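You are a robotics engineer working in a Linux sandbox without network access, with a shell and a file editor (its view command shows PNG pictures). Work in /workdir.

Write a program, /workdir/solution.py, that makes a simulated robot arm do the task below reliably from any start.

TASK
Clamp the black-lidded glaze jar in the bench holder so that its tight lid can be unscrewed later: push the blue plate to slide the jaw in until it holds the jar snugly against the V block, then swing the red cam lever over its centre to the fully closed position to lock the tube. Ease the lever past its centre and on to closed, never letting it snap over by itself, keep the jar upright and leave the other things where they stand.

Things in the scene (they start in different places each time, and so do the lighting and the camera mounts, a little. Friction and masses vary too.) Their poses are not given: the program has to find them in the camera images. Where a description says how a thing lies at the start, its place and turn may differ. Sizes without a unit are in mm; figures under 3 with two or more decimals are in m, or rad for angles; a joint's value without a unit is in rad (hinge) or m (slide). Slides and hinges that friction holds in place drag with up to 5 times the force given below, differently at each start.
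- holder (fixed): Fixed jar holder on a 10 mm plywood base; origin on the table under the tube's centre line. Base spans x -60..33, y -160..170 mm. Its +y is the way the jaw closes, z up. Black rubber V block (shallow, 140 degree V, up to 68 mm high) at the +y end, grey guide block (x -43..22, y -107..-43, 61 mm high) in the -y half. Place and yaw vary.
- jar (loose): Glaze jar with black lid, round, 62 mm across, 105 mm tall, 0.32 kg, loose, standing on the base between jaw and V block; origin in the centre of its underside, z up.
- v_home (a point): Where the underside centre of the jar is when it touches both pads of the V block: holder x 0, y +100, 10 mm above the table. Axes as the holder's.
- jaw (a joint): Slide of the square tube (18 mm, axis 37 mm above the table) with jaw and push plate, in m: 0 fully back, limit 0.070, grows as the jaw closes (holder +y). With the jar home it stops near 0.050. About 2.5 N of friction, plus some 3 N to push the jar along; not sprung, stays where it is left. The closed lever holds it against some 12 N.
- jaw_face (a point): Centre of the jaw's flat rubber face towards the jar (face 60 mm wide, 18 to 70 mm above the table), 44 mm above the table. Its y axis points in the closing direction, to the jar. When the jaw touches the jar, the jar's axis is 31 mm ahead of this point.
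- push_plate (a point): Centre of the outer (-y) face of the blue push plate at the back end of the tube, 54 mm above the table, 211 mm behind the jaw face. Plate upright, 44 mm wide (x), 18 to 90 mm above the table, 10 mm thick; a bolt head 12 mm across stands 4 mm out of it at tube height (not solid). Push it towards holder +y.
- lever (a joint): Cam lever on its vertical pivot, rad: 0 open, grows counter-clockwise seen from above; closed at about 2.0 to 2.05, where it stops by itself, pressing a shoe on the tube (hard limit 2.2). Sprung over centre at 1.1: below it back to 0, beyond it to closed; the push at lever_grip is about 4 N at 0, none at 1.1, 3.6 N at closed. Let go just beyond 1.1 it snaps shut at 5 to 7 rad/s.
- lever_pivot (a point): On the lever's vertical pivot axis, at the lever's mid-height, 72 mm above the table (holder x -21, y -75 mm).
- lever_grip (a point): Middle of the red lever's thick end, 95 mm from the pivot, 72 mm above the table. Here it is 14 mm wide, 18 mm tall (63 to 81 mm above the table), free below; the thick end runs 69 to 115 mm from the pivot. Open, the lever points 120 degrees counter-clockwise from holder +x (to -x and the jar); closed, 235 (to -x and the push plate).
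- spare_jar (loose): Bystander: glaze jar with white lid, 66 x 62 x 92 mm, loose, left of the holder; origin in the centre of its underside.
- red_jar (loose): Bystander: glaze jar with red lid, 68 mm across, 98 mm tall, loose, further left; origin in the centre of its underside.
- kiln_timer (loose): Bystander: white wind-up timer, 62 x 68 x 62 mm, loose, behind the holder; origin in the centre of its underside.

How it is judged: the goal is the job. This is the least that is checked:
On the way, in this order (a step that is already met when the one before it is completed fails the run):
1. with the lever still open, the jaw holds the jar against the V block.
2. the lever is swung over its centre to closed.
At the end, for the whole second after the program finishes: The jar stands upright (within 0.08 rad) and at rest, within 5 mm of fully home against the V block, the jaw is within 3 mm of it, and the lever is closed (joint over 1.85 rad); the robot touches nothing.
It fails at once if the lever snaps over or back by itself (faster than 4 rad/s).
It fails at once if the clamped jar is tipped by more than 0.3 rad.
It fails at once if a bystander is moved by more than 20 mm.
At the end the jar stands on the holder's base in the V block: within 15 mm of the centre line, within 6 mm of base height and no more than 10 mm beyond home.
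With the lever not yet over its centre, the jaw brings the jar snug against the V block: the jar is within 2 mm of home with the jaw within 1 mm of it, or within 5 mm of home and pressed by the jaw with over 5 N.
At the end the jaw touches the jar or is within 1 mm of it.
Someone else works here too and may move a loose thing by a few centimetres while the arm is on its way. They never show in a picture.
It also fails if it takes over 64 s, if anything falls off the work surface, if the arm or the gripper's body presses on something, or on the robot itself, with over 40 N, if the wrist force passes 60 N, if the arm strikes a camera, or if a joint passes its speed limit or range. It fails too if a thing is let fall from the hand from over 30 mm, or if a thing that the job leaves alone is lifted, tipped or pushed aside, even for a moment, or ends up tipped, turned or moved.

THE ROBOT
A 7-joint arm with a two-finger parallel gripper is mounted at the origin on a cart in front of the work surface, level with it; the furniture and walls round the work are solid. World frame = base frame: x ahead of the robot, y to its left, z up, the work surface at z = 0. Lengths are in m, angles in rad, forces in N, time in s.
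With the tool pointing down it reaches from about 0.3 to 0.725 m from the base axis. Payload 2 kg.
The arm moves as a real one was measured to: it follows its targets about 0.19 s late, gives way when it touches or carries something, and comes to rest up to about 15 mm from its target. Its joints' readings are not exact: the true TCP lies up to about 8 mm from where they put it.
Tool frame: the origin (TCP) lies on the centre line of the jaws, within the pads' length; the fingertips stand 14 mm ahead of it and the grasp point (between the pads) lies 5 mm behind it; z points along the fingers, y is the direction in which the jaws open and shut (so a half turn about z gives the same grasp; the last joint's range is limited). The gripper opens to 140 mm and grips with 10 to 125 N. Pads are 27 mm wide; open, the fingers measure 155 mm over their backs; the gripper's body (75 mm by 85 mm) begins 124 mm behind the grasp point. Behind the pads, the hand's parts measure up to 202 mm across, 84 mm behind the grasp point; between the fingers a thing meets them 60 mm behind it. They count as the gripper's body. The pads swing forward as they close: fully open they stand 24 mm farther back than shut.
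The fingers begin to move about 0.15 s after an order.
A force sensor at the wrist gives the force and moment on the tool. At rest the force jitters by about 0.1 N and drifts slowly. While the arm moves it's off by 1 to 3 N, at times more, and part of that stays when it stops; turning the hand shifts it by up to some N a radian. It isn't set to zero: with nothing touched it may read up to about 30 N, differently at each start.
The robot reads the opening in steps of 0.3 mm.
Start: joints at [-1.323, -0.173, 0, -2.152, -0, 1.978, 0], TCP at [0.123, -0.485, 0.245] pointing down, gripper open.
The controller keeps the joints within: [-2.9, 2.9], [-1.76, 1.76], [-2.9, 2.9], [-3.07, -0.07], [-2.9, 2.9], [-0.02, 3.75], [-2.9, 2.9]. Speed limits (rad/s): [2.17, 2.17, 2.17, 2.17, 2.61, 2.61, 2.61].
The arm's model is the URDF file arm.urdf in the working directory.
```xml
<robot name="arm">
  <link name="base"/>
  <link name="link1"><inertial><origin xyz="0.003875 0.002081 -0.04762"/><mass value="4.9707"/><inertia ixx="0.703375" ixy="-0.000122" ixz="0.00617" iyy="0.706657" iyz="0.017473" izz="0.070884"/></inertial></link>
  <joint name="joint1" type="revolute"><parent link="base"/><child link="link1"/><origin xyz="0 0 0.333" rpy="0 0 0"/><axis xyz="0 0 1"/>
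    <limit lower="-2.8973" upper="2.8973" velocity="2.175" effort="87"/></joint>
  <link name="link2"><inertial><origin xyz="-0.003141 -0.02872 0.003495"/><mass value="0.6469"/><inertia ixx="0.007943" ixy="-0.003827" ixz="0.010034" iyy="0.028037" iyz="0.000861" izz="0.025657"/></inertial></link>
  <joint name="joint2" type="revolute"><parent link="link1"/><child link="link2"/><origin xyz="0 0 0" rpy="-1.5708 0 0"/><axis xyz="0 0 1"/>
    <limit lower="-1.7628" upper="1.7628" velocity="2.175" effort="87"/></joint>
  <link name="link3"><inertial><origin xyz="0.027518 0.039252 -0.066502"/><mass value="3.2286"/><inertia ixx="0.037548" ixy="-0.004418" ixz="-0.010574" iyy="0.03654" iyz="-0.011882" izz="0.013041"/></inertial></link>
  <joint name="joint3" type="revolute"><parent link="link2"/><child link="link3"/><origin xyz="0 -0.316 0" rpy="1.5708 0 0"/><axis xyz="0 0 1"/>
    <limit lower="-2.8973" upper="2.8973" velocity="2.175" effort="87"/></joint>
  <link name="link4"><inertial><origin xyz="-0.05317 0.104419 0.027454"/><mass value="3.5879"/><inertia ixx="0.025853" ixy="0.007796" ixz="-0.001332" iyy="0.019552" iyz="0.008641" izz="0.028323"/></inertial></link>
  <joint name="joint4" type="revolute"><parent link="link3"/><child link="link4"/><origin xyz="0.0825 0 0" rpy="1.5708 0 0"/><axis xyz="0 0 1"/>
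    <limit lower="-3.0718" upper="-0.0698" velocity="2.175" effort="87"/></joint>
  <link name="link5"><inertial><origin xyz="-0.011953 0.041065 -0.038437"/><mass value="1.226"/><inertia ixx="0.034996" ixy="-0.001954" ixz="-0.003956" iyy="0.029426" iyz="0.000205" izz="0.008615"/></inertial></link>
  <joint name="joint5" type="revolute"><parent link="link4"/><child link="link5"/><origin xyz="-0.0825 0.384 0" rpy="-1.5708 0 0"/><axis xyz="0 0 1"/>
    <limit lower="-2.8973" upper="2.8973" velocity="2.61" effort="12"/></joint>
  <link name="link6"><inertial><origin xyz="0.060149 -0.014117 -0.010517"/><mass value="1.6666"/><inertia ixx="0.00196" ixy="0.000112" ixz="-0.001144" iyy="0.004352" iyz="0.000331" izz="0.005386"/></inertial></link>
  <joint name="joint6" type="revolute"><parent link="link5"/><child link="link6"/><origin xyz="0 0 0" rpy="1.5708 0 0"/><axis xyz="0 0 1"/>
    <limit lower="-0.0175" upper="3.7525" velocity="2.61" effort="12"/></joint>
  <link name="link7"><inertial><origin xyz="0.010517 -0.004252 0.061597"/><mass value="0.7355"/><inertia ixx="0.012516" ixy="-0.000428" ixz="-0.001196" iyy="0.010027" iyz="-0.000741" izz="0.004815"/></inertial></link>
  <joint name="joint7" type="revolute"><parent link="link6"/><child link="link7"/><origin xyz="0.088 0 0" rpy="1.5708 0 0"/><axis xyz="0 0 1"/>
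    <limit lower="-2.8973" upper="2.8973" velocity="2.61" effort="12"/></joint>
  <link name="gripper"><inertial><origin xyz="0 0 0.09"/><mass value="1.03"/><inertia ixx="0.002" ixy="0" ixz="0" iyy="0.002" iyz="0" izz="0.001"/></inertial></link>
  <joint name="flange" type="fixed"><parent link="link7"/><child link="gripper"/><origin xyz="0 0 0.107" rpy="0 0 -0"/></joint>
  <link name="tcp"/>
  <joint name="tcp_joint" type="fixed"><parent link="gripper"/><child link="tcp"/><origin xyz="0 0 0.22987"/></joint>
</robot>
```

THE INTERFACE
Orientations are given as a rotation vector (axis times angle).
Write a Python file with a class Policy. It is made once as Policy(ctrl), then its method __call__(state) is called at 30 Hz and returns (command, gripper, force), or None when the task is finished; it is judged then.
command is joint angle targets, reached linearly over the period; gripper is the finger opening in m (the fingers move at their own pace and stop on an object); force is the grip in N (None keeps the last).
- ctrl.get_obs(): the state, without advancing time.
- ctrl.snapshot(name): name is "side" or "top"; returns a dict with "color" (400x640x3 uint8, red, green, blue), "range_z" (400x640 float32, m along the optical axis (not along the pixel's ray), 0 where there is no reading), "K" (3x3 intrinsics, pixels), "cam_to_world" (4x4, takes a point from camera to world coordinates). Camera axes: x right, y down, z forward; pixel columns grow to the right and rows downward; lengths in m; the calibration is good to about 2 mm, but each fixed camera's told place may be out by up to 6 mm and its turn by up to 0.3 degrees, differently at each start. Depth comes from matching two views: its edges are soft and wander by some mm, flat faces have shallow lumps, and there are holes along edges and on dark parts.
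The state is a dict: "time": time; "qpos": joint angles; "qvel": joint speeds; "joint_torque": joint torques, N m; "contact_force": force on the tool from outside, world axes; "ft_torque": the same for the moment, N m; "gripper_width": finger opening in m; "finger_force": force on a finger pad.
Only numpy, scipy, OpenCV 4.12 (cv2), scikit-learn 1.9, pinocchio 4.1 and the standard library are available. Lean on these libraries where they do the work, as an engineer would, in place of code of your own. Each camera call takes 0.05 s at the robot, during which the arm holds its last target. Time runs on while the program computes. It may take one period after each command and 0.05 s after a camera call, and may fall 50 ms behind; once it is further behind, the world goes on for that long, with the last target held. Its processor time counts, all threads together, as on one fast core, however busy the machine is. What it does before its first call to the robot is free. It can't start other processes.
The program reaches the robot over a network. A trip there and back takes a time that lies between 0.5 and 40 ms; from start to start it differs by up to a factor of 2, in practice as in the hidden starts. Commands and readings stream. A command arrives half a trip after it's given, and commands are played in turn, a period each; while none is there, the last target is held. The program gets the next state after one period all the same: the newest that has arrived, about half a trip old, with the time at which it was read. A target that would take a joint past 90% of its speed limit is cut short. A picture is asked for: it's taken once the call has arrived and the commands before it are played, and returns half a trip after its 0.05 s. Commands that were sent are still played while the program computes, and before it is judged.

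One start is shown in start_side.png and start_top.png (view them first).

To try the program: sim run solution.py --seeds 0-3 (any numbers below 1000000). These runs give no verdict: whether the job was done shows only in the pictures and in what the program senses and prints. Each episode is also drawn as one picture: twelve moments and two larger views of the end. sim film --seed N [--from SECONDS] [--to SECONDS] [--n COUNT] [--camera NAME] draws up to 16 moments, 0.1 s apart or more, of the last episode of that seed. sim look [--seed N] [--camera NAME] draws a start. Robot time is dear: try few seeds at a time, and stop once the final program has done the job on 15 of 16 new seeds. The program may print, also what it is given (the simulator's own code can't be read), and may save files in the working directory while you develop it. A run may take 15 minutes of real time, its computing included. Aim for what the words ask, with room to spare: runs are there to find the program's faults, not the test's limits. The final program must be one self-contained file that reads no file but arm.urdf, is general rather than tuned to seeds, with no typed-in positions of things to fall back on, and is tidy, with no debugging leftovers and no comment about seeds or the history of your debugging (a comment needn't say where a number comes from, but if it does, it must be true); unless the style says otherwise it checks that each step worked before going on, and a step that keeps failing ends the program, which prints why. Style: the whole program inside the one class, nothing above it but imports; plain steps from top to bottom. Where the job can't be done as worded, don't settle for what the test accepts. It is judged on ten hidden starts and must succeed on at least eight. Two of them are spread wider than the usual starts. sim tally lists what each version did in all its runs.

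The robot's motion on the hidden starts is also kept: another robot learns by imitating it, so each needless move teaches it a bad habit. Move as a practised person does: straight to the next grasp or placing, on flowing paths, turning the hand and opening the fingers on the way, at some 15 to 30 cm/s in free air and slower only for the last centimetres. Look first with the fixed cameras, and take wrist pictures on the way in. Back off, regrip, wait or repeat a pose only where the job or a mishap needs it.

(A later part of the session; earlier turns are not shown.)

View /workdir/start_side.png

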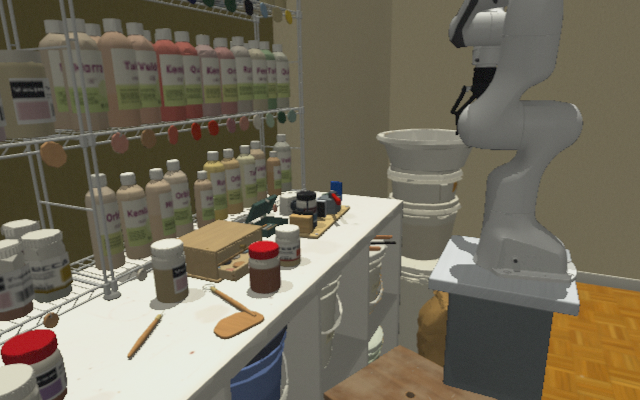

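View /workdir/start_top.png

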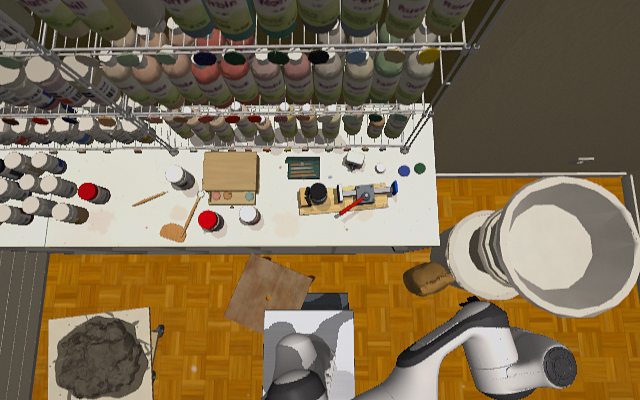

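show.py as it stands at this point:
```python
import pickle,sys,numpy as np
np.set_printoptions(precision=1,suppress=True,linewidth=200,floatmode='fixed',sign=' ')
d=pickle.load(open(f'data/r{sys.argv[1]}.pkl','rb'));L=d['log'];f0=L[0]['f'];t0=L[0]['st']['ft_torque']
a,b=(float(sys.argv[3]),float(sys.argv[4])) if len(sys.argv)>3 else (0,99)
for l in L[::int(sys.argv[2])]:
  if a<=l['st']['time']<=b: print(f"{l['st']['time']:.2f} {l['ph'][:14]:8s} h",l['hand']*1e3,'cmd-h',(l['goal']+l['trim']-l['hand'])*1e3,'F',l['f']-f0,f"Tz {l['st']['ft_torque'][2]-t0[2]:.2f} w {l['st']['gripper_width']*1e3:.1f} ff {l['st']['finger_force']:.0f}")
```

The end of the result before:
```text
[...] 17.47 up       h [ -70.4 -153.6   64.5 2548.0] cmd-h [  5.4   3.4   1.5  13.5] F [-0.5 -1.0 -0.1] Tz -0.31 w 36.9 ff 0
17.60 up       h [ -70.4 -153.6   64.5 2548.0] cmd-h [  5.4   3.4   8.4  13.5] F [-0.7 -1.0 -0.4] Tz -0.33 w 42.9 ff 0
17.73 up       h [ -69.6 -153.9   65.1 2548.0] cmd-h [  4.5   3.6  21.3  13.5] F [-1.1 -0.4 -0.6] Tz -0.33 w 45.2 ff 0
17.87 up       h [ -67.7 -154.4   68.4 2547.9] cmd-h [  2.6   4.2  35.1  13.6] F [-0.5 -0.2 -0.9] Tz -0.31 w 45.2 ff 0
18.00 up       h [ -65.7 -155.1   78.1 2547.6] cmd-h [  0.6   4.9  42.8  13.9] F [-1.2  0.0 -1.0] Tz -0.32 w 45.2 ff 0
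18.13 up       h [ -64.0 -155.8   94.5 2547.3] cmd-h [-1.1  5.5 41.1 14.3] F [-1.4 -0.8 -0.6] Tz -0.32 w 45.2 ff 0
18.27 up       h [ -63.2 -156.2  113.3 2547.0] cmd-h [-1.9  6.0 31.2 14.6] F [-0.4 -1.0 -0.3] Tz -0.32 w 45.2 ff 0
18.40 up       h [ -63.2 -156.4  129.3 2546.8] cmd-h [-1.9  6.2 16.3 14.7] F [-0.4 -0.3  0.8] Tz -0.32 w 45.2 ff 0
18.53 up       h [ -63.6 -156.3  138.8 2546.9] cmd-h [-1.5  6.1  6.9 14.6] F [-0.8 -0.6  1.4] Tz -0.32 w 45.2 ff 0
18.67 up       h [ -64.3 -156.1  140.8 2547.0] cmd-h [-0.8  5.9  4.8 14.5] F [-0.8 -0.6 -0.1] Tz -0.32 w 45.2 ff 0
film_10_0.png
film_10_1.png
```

View /workdir/pics/film_10_1.png

```bash
cd /workdir; python show.py 297305 4 1.5 18
```

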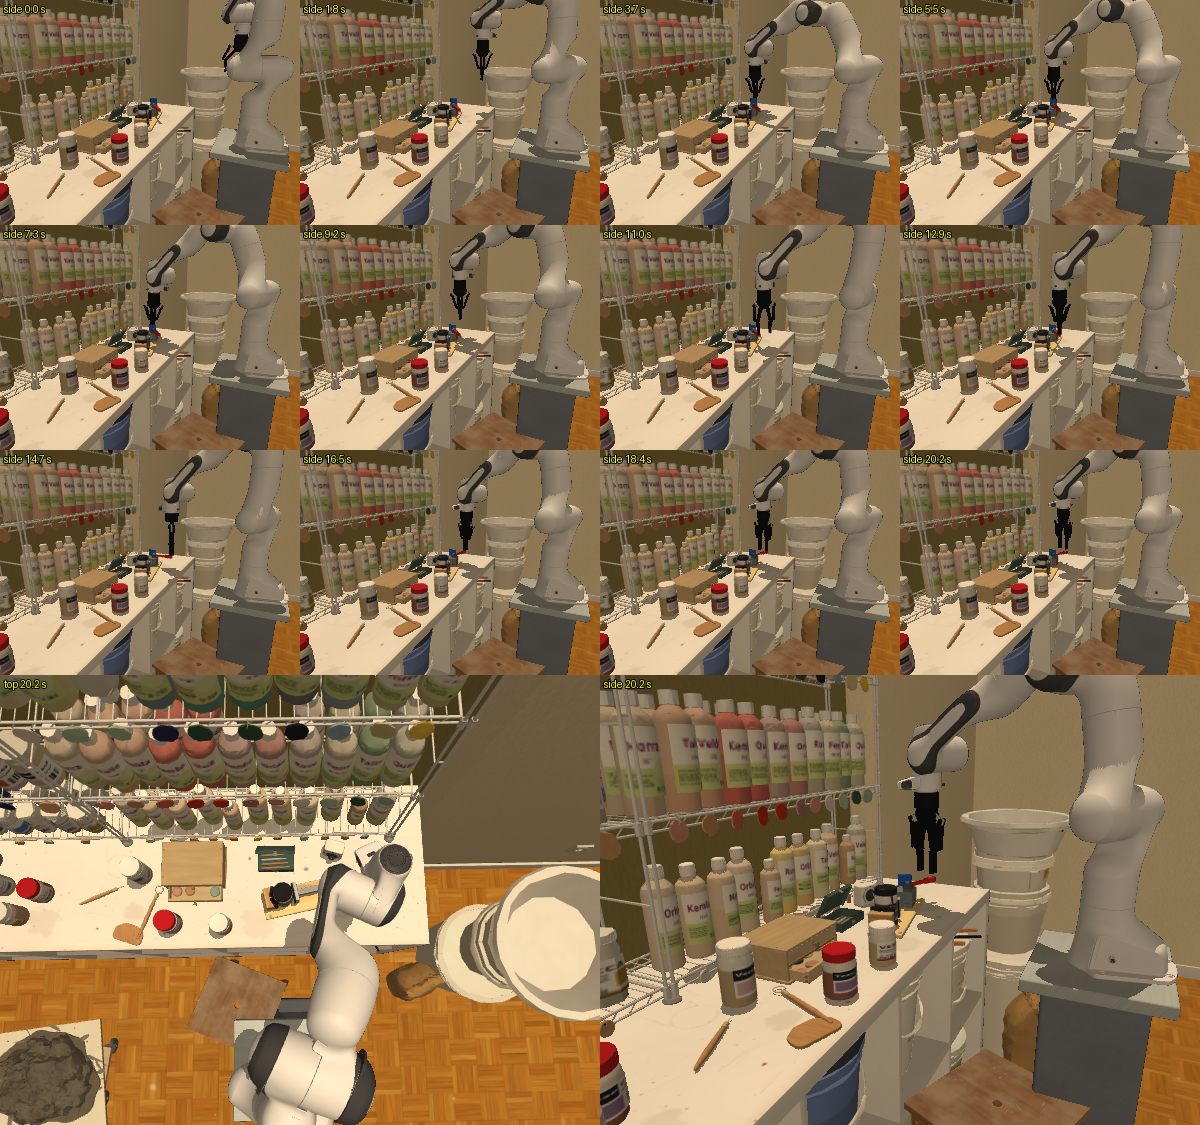

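```text
1.53 approach h [-256.4 -254.5  226.3   33.7] cmd-h [ 87.9  -2.3  -7.2 -25.1] F [-0.4  1.0  0.4] Tz -0.02 w 0.0 ff 0
1.67 approach h [-214.1 -249.3  222.8   30.3] cmd-h [ 88.4  -2.2  -8.9 -25.0] F [-1.2  1.9 -0.1] Tz -0.01 w 0.0 ff 0
1.80 approach h [-171.3 -244.6  218.4   26.9] cmd-h [ 86.7  -1.1 -10.9 -24.5] F [-0.6  1.4  1.5] Tz 0.00 w 0.0 ff 0
1.93 approach h [-128.7 -240.3  213.1   23.6] cmd-h [ 82.0   1.7 -14.9 -23.4] F [ 1.8  0.6 -0.3] Tz -0.00 w 0.0 ff 0
2.07 approach h [ -87.2 -235.9  206.1   20.5] cmd-h [ 66.4   6.5 -31.3 -20.5] F [ 0.2  0.4  0.3] Tz 0.00 w 0.0 ff 0
2.20 approach h [ -50.9 -228.5  194.1   18.9] cmd-h [ 42.5   3.7 -49.5 -18.9] F [ 2.5  0.6 -0.3] Tz 0.00 w 0.0 ff 0
2.33 approach h [ -27.5 -218.3  171.2   19.0] cmd-h [ 24.4  -4.4 -54.4 -19.0] F [ 1.5  0.5  1.2] Tz 0.01 w 0.0 ff 0
2.47 approach h [ -14.7 -213.7  140.6   18.3] cmd-h [ 13.9  -8.2 -46.7 -18.3] F [ 0.9  0.1 -0.2] Tz 0.02 w 0.0 ff 0
2.60 approach h [  -9.2 -214.4  111.5   16.4] cmd-h [  9.0  -7.3 -34.3 -16.4] F [ 0.2  1.1 -0.2] Tz 0.00 w 0.0 ff 0
2.73 approach h [  -6.5 -216.6   88.5   14.9] cmd-h [  6.5  -5.1 -21.2 -14.9] F [-0.1 -0.3 -0.1] Tz -0.01 w 0.0 ff 0
2.87 wait     h [  -4.8 -217.9   72.8   14.3] cmd-h [  5.2  -4.1  -7.8 -15.4] F [ 0.5  0.6 -0.8] Tz 0.01 w 0.0 ff 0
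3.00 wait     h [  -4.0 -218.5   64.4   14.0] cmd-h [  5.8  -4.5   1.2 -19.7] F [-0.3 -0.0 -0.7] Tz 0.01 w 0.0 ff 0
3.13 wait     h [  -3.7 -218.7   62.6   11.7] cmd-h [  6.7  -5.2   3.7 -21.5] F [-0.1  0.4  0.3] Tz 0.00 w 0.0 ff 0
3.27 wait     h [  -3.5 -218.9   62.7    8.0] cmd-h [  7.5  -5.9   4.3 -20.7] F [ 0.3  0.2 -0.1] Tz -0.00 w 0.0 ff 0
3.40 wait     h [  -3.1 -219.2   63.1    4.3] cmd-h [  8.2  -6.4   4.6 -18.9] F [ 0.1  0.1  0.2] Tz -0.00 w 0.0 ff 0
3.53 push     h [  -2.1 -220.1   64.3    1.5] cmd-h [  8.0  -4.7   3.8 -16.8] F [-0.2  0.5 -0.3] Tz 0.02 w 0.0 ff 0
3.84 push     h [  -0.2 -221.6   66.4   -1.1] cmd-h [  6.2   2.2   1.4 -14.0] F [ 0.2  0.4 -0.3] Tz 0.02 w 0.0 ff 0
3.98 push     h [   0.3 -220.9   66.4   -1.8] cmd-h [  5.6   6.8   1.1 -13.0] F [-0.4  0.3 -0.7] Tz 0.00 w 0.0 ff 0
4.11 push     h [   2.5 -218.2   66.4   -1.7] cmd-h [  3.1   9.4   0.8 -12.7] F [ 0.5  0.2 -0.3] Tz 0.02 w 0.0 ff 0
4.24 push     h [   4.8 -213.8   65.6   -0.9] cmd-h [ -0.0  10.4   1.5 -13.3] F [ 0.3 -0.0 -0.1] Tz 0.02 w 0.0 ff 0
4.38 push     h [   6.1 -209.1   63.4   -0.2] cmd-h [ -2.4  11.0   3.8 -13.9] F [-1.2 -3.3  2.7] Tz 0.11 w -0.0 ff 2
4.51 push     h [   6.1 -209.0   63.3   -1.8] cmd-h [ -3.7  16.2   4.2 -12.1] F [-0.4 -3.0  0.6] Tz 0.00 w -0.0 ff 1
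4.64 push     h [   6.1 -208.7   63.4   -3.7] cmd-h [-4.8 21.3  4.5 -9.6] F [-0.1 -5.0 -0.2] Tz 0.01 w -0.0 ff 2
4.78 push     h [   6.0 -208.5   63.5   -5.2] cmd-h [-6.0 26.4  4.7 -7.1] F [ 0.3 -6.5 -0.7] Tz -0.00 w -0.0 ff 3
4.91 push     h [   6.0 -208.2   63.6   -5.8] cmd-h [-7.2 31.5  4.9 -5.5] F [ 0.7 -8.3 -1.4] Tz -0.03 w -0.0 ff 4
5.04 push     h [   6.1 -208.1   63.7   -6.2] cmd-h [-8.5 36.7  5.0 -3.8] F [  1.4 -10.4  -1.7] Tz -0.06 w -0.0 ff 5
5.17 push     h [   6.2 -206.2   63.8   -6.2] cmd-h [-9.9 40.1  5.2 -2.6] F [  1.8 -10.8  -1.9] Tz -0.07 w -0.0 ff 5
5.31 push     h [   6.3 -201.8   63.8   -5.2] cmd-h [-11.2  41.0   5.4  -2.4] F [  2.0 -10.5  -2.4] Tz -0.07 w -0.0 ff 5
5.44 push     h [   6.4 -196.3   63.8   -3.9] cmd-h [-12.6  40.9   5.7  -2.9] F [  2.9 -10.8  -2.9] Tz -0.09 w -0.0 ff 5
5.58 push     h [   6.5 -190.7   63.8   -2.7] cmd-h [-14.0  40.6   5.9  -3.4] F [  3.9 -10.7  -3.1] Tz -0.10 w -0.0 ff 5
5.71 push     h [   6.6 -185.3   63.8   -1.9] cmd-h [-15.4  40.6   6.2  -3.8] F [  3.7 -10.7  -4.2] Tz -0.11 w -0.0 ff 5
5.84 push     h [   6.7 -180.1   63.8   -1.3] cmd-h [-16.8  40.7   6.4  -4.1] F [  4.8 -10.6  -3.7] Tz -0.13 w -0.0 ff 5
5.97 push     h [   6.8 -175.4   63.8   -1.2] cmd-h [-18.3  41.3   6.7  -4.0] F [  4.4 -11.2  -4.4] Tz -0.12 w -0.0 ff 6
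6.11 push     h [   6.9 -171.0   63.8   -1.4] cmd-h [-19.8  42.2   6.9  -3.5] F [  5.8 -10.8  -4.7] Tz -0.14 w -0.0 ff 6
6.24 push     h [   7.1 -167.8   63.8   -1.4] cmd-h [-21.3  44.3   7.1  -3.2] F [  5.8 -14.0  -4.5] Tz -0.19 w -0.0 ff 7
6.38 push     h [   7.2 -167.8   63.9   -3.7] cmd-h [-22.9  49.7   7.2  -0.4] F [  6.6 -15.6  -6.4] Tz -0.23 w -0.0 ff 8
6.51 push     h [   7.3 -167.8   64.1   -5.2] cmd-h [-24.5  55.0   7.3   2.0] F [  7.9 -18.2  -7.3] Tz -0.26 w -0.0 ff 9
6.64 push     h [   7.5 -167.8   64.2   -6.0] cmd-h [-26.1  60.3   7.3   4.0] F [  8.5 -20.0  -7.8] Tz -0.28 w -0.0 ff 10
6.78 push     h [   7.6 -167.8   64.3   -6.5] cmd-h [-27.7  65.7   7.3   5.8] F [  9.0 -21.9  -8.7] Tz -0.32 w -0.0 ff 11
6.91 push     h [   7.7 -167.8   64.4   -7.0] cmd-h [-29.4  71.0   7.3   7.7] F [  9.6 -23.9  -9.6] Tz -0.36 w -0.0 ff 12
7.04 push     h [   7.9 -167.8   64.5   -7.5] cmd-h [-31.1  76.3   7.3   9.6] F [ 10.8 -26.1 -10.4] Tz -0.40 w -0.0 ff 13
7.17 hold     h [   8.0 -167.8   64.7   -7.9] cmd-h [-32.0  79.0   7.2  10.8] F [ 10.8 -28.0 -11.1] Tz -0.47 w -0.0 ff 14
7.31 hold     h [   8.1 -167.8   64.8   -8.4] cmd-h [-32.1  79.0   7.1  11.3] F [ 11.3 -29.6 -11.5] Tz -0.50 w -0.0 ff 15
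7.44 hold     h [   8.2 -167.9   64.8   -9.0] cmd-h [-32.2  79.1   7.1  11.9] F [ 11.5 -29.6 -11.6] Tz -0.52 w -0.0 ff 15
7.75 over     h [   8.2 -167.9   64.9   -9.4] cmd-h [-32.2  78.2   7.0  12.3] F [ 11.7 -29.7 -11.6] Tz -0.52 w -0.0 ff 15
7.88 over     h [   8.2 -167.9   64.9   -9.4] cmd-h [-32.2  71.1   7.1  12.3] F [ 11.8 -29.4 -11.7] Tz -0.51 w -0.0 ff 14
8.02 over     h [   8.1 -168.0   64.9   -9.7] cmd-h [-32.1  58.4   7.2  12.5] F [ 12.9 -27.5 -11.3] Tz -0.46 w -0.0 ff 13
8.15 over     h [   7.9 -168.3   64.9  -10.1] cmd-h [-32.0  41.3   7.7  13.0] F [ 13.8 -23.2 -10.6] Tz -0.36 w -0.0 ff 11
8.28 over     h [   7.4 -168.9   65.2  -11.1] cmd-h [-31.5  21.3   8.8  14.0] F [ 12.2 -14.6  -6.6] Tz -0.18 w -0.0 ff 7
8.42 over     h [   1.0 -169.0   66.9  -13.2] cmd-h [-25.1  -0.9  10.0  16.1] F [ 6.8 -6.3 -0.7] Tz -0.05 w -0.0 ff 3
8.55 over     h [ -13.6 -169.0   68.6  -10.5] cmd-h [-10.5 -22.0  17.0  13.4] F [-0.2  1.6 -0.1] Tz -0.00 w -0.0 ff 0
8.68 over     h [ -26.5 -177.3   73.0   -8.8] cmd-h [ -1.8 -12.3  34.0  25.6] F [ 0.0  0.8 -1.6] Tz -0.00 w 0.0 ff 0
8.82 over     h [ -32.1 -191.9   85.1   -7.7] cmd-h [-4.2  7.7 40.1 51.6] F [-0.2 -1.8 -0.2] Tz 0.01 w 0.0 ff 0
8.95 over     h [ -33.9 -197.1   99.9    7.8] cmd-h [-10.2  18.2  39.9  62.1] F [-0.2 -0.6 -0.8] Tz 0.00 w 0.0 ff 0
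9.08 over     h [ -36.1 -193.4  117.2   32.9] cmd-h [-14.0  18.5  33.2  57.1] F [ 0.4 -0.6 -0.3] Tz 0.01 w 0.0 ff 0
9.22 over     h [ -39.2 -189.0  134.8   57.6] cmd-h [-14.4  16.4  21.4  43.7] F [ 0.7  0.2  1.2] Tz -0.00 w 0.0 ff 0
9.35 over     h [ -44.2 -185.0  147.2   76.5] cmd-h [-10.1  13.9   9.7  29.4] F [-0.4 -0.2  0.8] Tz 0.00 w 0.0 ff 0
9.48 over     h [ -48.1 -181.9  153.2   87.2] cmd-h [-8.1 19.8  4.0 40.9] F [ 0.1  0.3  0.3] Tz -0.01 w 0.0 ff 0
9.62 over     h [ -51.0 -178.5  153.5   98.1] cmd-h [-8.7 32.9  4.3 70.6] F [-0.2 -0.2  0.6] Tz -0.01 w 26.4 ff 0
9.75 over     h [ -54.5 -169.7  151.4  122.1] cmd-h [-10.1  46.5   6.8 101.7] F [ 0.1 -0.5  0.7] Tz -0.04 w 58.5 ff 0
9.88 over     h [ -58.2 -153.0  150.5  162.6] cmd-h [-12.2  56.6   8.1 126.7] F [ 0.3 -1.1  0.1] Tz -0.03 w 60.1 ff 0
10.02 over     h [ -61.7 -129.3  151.5  217.8] cmd-h [-14.9  62.2   7.0 143.4] F [ 0.6  0.3 -0.5] Tz -0.06 w 60.1 ff 0
10.15 over     h [ -65.6 -101.2  152.8  283.5] cmd-h [-17.5  64.4   4.5 152.1] F [ 0.5 -0.5  1.7] Tz -0.07 w 60.1 ff 0
10.28 over     h [-71.1 -70.7 153.5 355.2] cmd-h [-18.4  63.4  -0.2 152.7] F [ 1.6 -1.4  0.7] Tz -0.07 w 60.1 ff 0
10.42 over     h [-77.6 -39.6 152.6 428.6] cmd-h [-13.4  39.8 -22.8  97.9] F [-0.2  0.3 -0.2] Tz -0.10 w 60.1 ff 0
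10.55 over     h [-83.6 -12.5 146.9 488.8] cmd-h [ -7.5  12.7 -41.4  37.7] F [ 0.0  0.9  0.7] Tz -0.10 w 60.1 ff 0
10.68 over     h [-88.8  -1.1 129.0 510.9] cmd-h [ -2.3   1.3 -42.1  15.6] F [-0.4  0.4  0.8] Tz -0.12 w 60.1 ff 0
10.82 over     h [-94.1   1.0 106.4 516.2] cmd-h [  3.1  -0.8 -30.7  10.3] F [-0.9  1.7 -0.4] Tz -0.14 w 60.1 ff 0
10.95 wait2    h [-94.6   1.7  94.8 520.7] cmd-h [  5.8  -1.2 -23.4   6.0] F [-10.3   2.3  19.9] Tz 0.06 w 60.1 ff 9
11.08 wait2    h [-94.4   0.9  94.6 521.2] cmd-h [ 14.4   0.7 -31.1   6.5] F [-7.4  4.2 17.9] Tz 0.05 w 60.1 ff 8
11.22 wait2    h [-94.3   1.0  94.4 521.9] cmd-h [ 23.1   1.8 -40.0   6.5] F [-7.9  3.4 20.9] Tz 0.04 w 60.1 ff 10
11.35 wait2    h [-93.7   1.2  94.0 522.7] cmd-h [ 31.2   2.7 -48.6   6.0] F [-13.2   3.3  28.0] Tz 0.08 w 60.1 ff 14
11.48 close    h [-93.0   1.4  93.6 523.7] cmd-h [ 34.6   3.1 -52.7   5.0] F [-20.4   3.2  36.7] Tz 0.17 w 60.1 ff 18
11.62 close    h [-92.6   1.5  93.5 524.2] cmd-h [ 34.3   3.0 -52.6   4.5] F [-23.6   3.0  40.2] Tz 0.19 w 60.1 ff 20
11.75 close    h [-88.6   3.7  94.6 530.8] cmd-h [ 30.3   0.8 -53.6  -2.1] F [-18.0   6.0  40.0] Tz 0.11 w 49.3 ff 20
11.88 close    h [-83.8   6.3  95.5 539.2] cmd-h [ 25.5  -1.9 -54.5 -10.4] F [-15.1   8.9  39.3] Tz 0.04 w 37.2 ff 20
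12.02 close    h [-79.0   9.2  96.0 544.8] cmd-h [ 20.7  -4.7 -55.1 -16.0] F [-11.6   8.7  38.0] Tz -0.02 w 25.1 ff 19
12.15 close    h [-74.3  12.2  96.2 547.2] cmd-h [ 15.9  -7.7 -55.3 -18.4] F [-9.9 10.5 36.7] Tz -0.08 w 13.4 ff 19
12.28 close    h [-71.2  12.8  96.6 546.5] cmd-h [ 12.8  -8.3 -55.7 -17.7] F [-10.2   6.7  35.8] Tz -0.15 w 1.9 ff 18
12.42 close    h [-70.6  12.6  96.5 545.3] cmd-h [ 12.2  -8.1 -55.5 -16.5] F [-14.4   9.7  40.5] Tz -0.13 w 0.6 ff 20
12.55 close    h [-70.6  12.6  96.5 545.1] cmd-h [ 12.2  -8.1 -55.5 -16.3] F [-14.3   9.9  40.7] Tz -0.14 w 0.6 ff 20
12.68 swing    h [-70.6  12.6  96.5 545.0] cmd-h [ 12.0  -8.2 -55.5 -13.8] F [-14.2   9.8  40.6] Tz -0.15 w 0.6 ff 20
12.82 swing    h [-70.6  12.6  96.5 545.0] cmd-h [ 10.5  -9.1 -55.5   5.2] F [-14.2   9.9  40.6] Tz -0.16 w 0.6 ff 20
12.95 swing    h [-70.6  12.6  96.5 545.0] cmd-h [  7.7 -10.9 -55.5  41.7] F [-14.4  10.0  40.8] Tz -0.15 w 0.6 ff 20
13.08 swing    h [-70.6  12.6  96.5 551.7] cmd-h [  3.7 -13.7 -55.5  87.4] F [-14.8  10.1  40.6] Tz -0.18 w 0.6 ff 20
13.22 swing    h [-70.9  12.3  96.4 582.2] cmd-h [ -0.8 -17.2 -55.5 123.5] F [-14.2  10.9  42.3] Tz -0.31 w 0.6 ff 21
13.35 swing    h [-71.4  11.9  96.4 633.2] cmd-h [ -5.6 -21.6 -55.5 151.8] F [-11.7  12.5  40.9] Tz -0.30 w 0.3 ff 20
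13.48 swing    h [-72.1  11.1  96.4 700.2] cmd-h [-10.6 -27.0 -55.5 175.1] F [-10.1  13.9  40.3] Tz -0.26 w 0.3 ff 20
13.62 swing    h [-72.9  10.1  96.4 780.1] cmd-h [-15.4 -33.3 -55.5 194.9] F [-7.7 15.9 38.9] Tz -0.23 w 0.0 ff 20
13.75 swing    h [-73.9   8.8  96.4 871.4] cmd-h [-19.5 -40.4 -55.4 211.2] F [-5.6 17.7 39.8] Tz -0.18 w -0.0 ff 20
13.88 swing    h [-77.5   5.7  96.3 971.6] cmd-h [-20.3 -46.8 -55.4 224.8] F [-8.0 19.5 42.2] Tz -0.15 w -0.0 ff 21
14.02 swing    h [ -84.3    0.3   96.3 1079.0] cmd-h [-16.9 -51.8 -55.4 235.9] F [-11.0  20.6  42.8] Tz -0.12 w -0.0 ff 22
14.15 swing    h [ -93.9   -8.2   96.3 1191.1] cmd-h [ -9.6 -54.2 -55.4 245.2] F [-12.4  20.1  44.5] Tz -0.12 w -0.0 ff 22
14.28 swing    h [-103.9  -19.5   96.3 1307.1] cmd-h [ -0.4 -54.1 -55.4 252.1] F [-16.4  18.4  46.0] Tz -0.04 w -0.0 ff 23
14.42 swing    h [-112.9  -32.7   96.3 1425.6] cmd-h [  9.1 -52.2 -55.4 256.2] F [-17.4  15.6  43.8] Tz 0.05 w -0.0 ff 22
14.55 swing    h [-120.6  -48.7   96.5 1546.5] cmd-h [ 18.6 -47.2 -55.5 256.1] F [-16.9  12.2  39.7] Tz 0.07 w -0.0 ff 20
14.68 swing    h [-125.8  -67.7   96.6 1668.4] cmd-h [ 26.9 -38.5 -55.6 251.7] F [-16.2   6.9  37.1] Tz -0.00 w -0.0 ff 19
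14.82 swing    h [-127.4  -88.5   96.7 1787.3] cmd-h [ 32.5 -27.3 -55.8 245.1] F [-15.8   2.5  34.8] Tz -0.06 w -0.0 ff 18
14.95 swing    h [-124.8 -110.3   96.8 1902.6] cmd-h [ 34.6 -13.9 -55.9 235.6] F [-15.5  -2.2  31.8] Tz -0.18 w -0.0 ff 16
15.08 swing    h [-117.6 -131.5   96.9 2012.9] cmd-h [ 32.6  -0.1 -56.0 222.9] F [-12.0  -5.6  31.1] Tz -0.26 w -0.0 ff 15
15.22 swing    h [-107.1 -149.3   97.0 2117.4] cmd-h [ 27.3  11.6 -56.0 206.1] F [-10.5  -7.5  27.6] Tz -0.35 w -0.0 ff 14
15.35 swing    h [ -95.0 -163.3   97.1 2213.9] cmd-h [ 20.1  20.6 -56.2 185.9] F [-6.4 -9.8 27.4] Tz -0.42 w -0.0 ff 14
15.48 swing    h [ -85.0 -172.3   97.4 2301.6] cmd-h [ 14.5  25.8 -56.4 161.3] F [-7.8 -6.5 29.7] Tz -0.40 w -0.0 ff 14
15.62 swing    h [ -79.4 -176.5   97.5 2377.7] cmd-h [ 12.5  27.3 -56.6 133.7] F [-9.2 -3.7 31.0] Tz -0.38 w -0.0 ff 16
15.75 swing    h [ -76.8 -178.2   97.7 2438.4] cmd-h [ 12.3  27.3 -56.7 105.4] F [-9.2 -2.6 30.2] Tz -0.45 w 0.0 ff 15
15.88 swing    h [ -74.9 -179.5   97.7 2483.6] cmd-h [ 11.5  27.8 -56.8  74.5] F [-9.7 -3.0 31.3] Tz -0.50 w 0.0 ff 16
16.02 wait3    h [ -73.8 -180.1   97.8 2514.0] cmd-h [ 10.4  28.3 -56.8  44.8] F [-10.0  -2.8  32.0] Tz -0.47 w 0.0 ff 16
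16.15 wait3    h [ -73.3 -180.3   97.8 2528.1] cmd-h [  9.9  28.6 -56.8  30.7] F [-9.9 -2.7 32.0] Tz -0.47 w 0.0 ff 16
16.28 wait3    h [ -73.2 -180.4   97.8 2532.6] cmd-h [  9.8  28.6 -56.8  26.1] F [-10.1  -2.7  31.8] Tz -0.46 w 0.0 ff 16
16.42 wait3    h [ -73.2 -180.4   97.8 2533.9] cmd-h [  9.8  28.6 -56.8  24.8] F [-10.0  -2.7  31.9] Tz -0.47 w 0.0 ff 16
16.55 open     h [ -73.2 -180.4   97.8 2534.3] cmd-h [  9.8  28.7 -56.8  24.4] F [-10.2  -2.6  31.9] Tz -0.47 w 0.0 ff 16
16.68 open     h [ -73.0 -180.4   97.8 2534.7] cmd-h [  9.7  28.7 -56.9  24.1] F [-9.4 -3.4 31.6] Tz -0.46 w 2.5 ff 16
16.82 open     h [ -72.1 -181.0   98.0 2535.2] cmd-h [  8.7  29.3 -57.0  23.5] F [-8.4 -3.9 30.8] Tz -0.42 w 8.6 ff 15
16.95 open     h [ -70.8 -181.8   98.1 2535.9] cmd-h [  7.4  30.1 -57.2  22.9] F [-7.7 -4.6 30.9] Tz -0.42 w 14.6 ff 15
17.08 open     h [ -69.5 -182.6   98.1 2536.7] cmd-h [  6.2  30.8 -57.2  22.0] F [-6.8 -5.0 30.1] Tz -0.41 w 20.4 ff 15
17.22 open     h [ -68.4 -183.2   98.1 2537.6] cmd-h [  5.0  31.5 -57.1  21.1] F [-6.1 -4.8 29.7] Tz -0.37 w 26.4 ff 15
17.35 open     h [ -67.4 -183.7   97.9 2538.6] cmd-h [  4.0  31.9 -57.0  20.2] F [-5.5 -5.8 29.0] Tz -0.35 w 32.4 ff 15
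17.48 up       h [ -66.4 -184.1   97.7 2539.5] cmd-h [  3.0  32.4 -55.5  19.2] F [-5.8 -5.9 31.1] Tz -0.31 w 38.5 ff 16
17.62 up       h [ -65.7 -184.2   97.5 2540.7] cmd-h [  2.3  32.5 -46.4  18.1] F [-5.3 -6.0 29.2] Tz -0.30 w 44.5 ff 15
17.75 up       h [ -65.2 -184.4   97.7 2541.9] cmd-h [  1.8  32.7 -31.9  16.9] F [-4.4 -6.1 24.7] Tz -0.28 w 45.2 ff 12
17.88 up       h [ -65.4 -184.2   98.1 2542.7] cmd-h [  2.0  32.5 -14.9  16.1] F [-4.1 -5.7 20.2] Tz -0.25 w 45.2 ff 10
```

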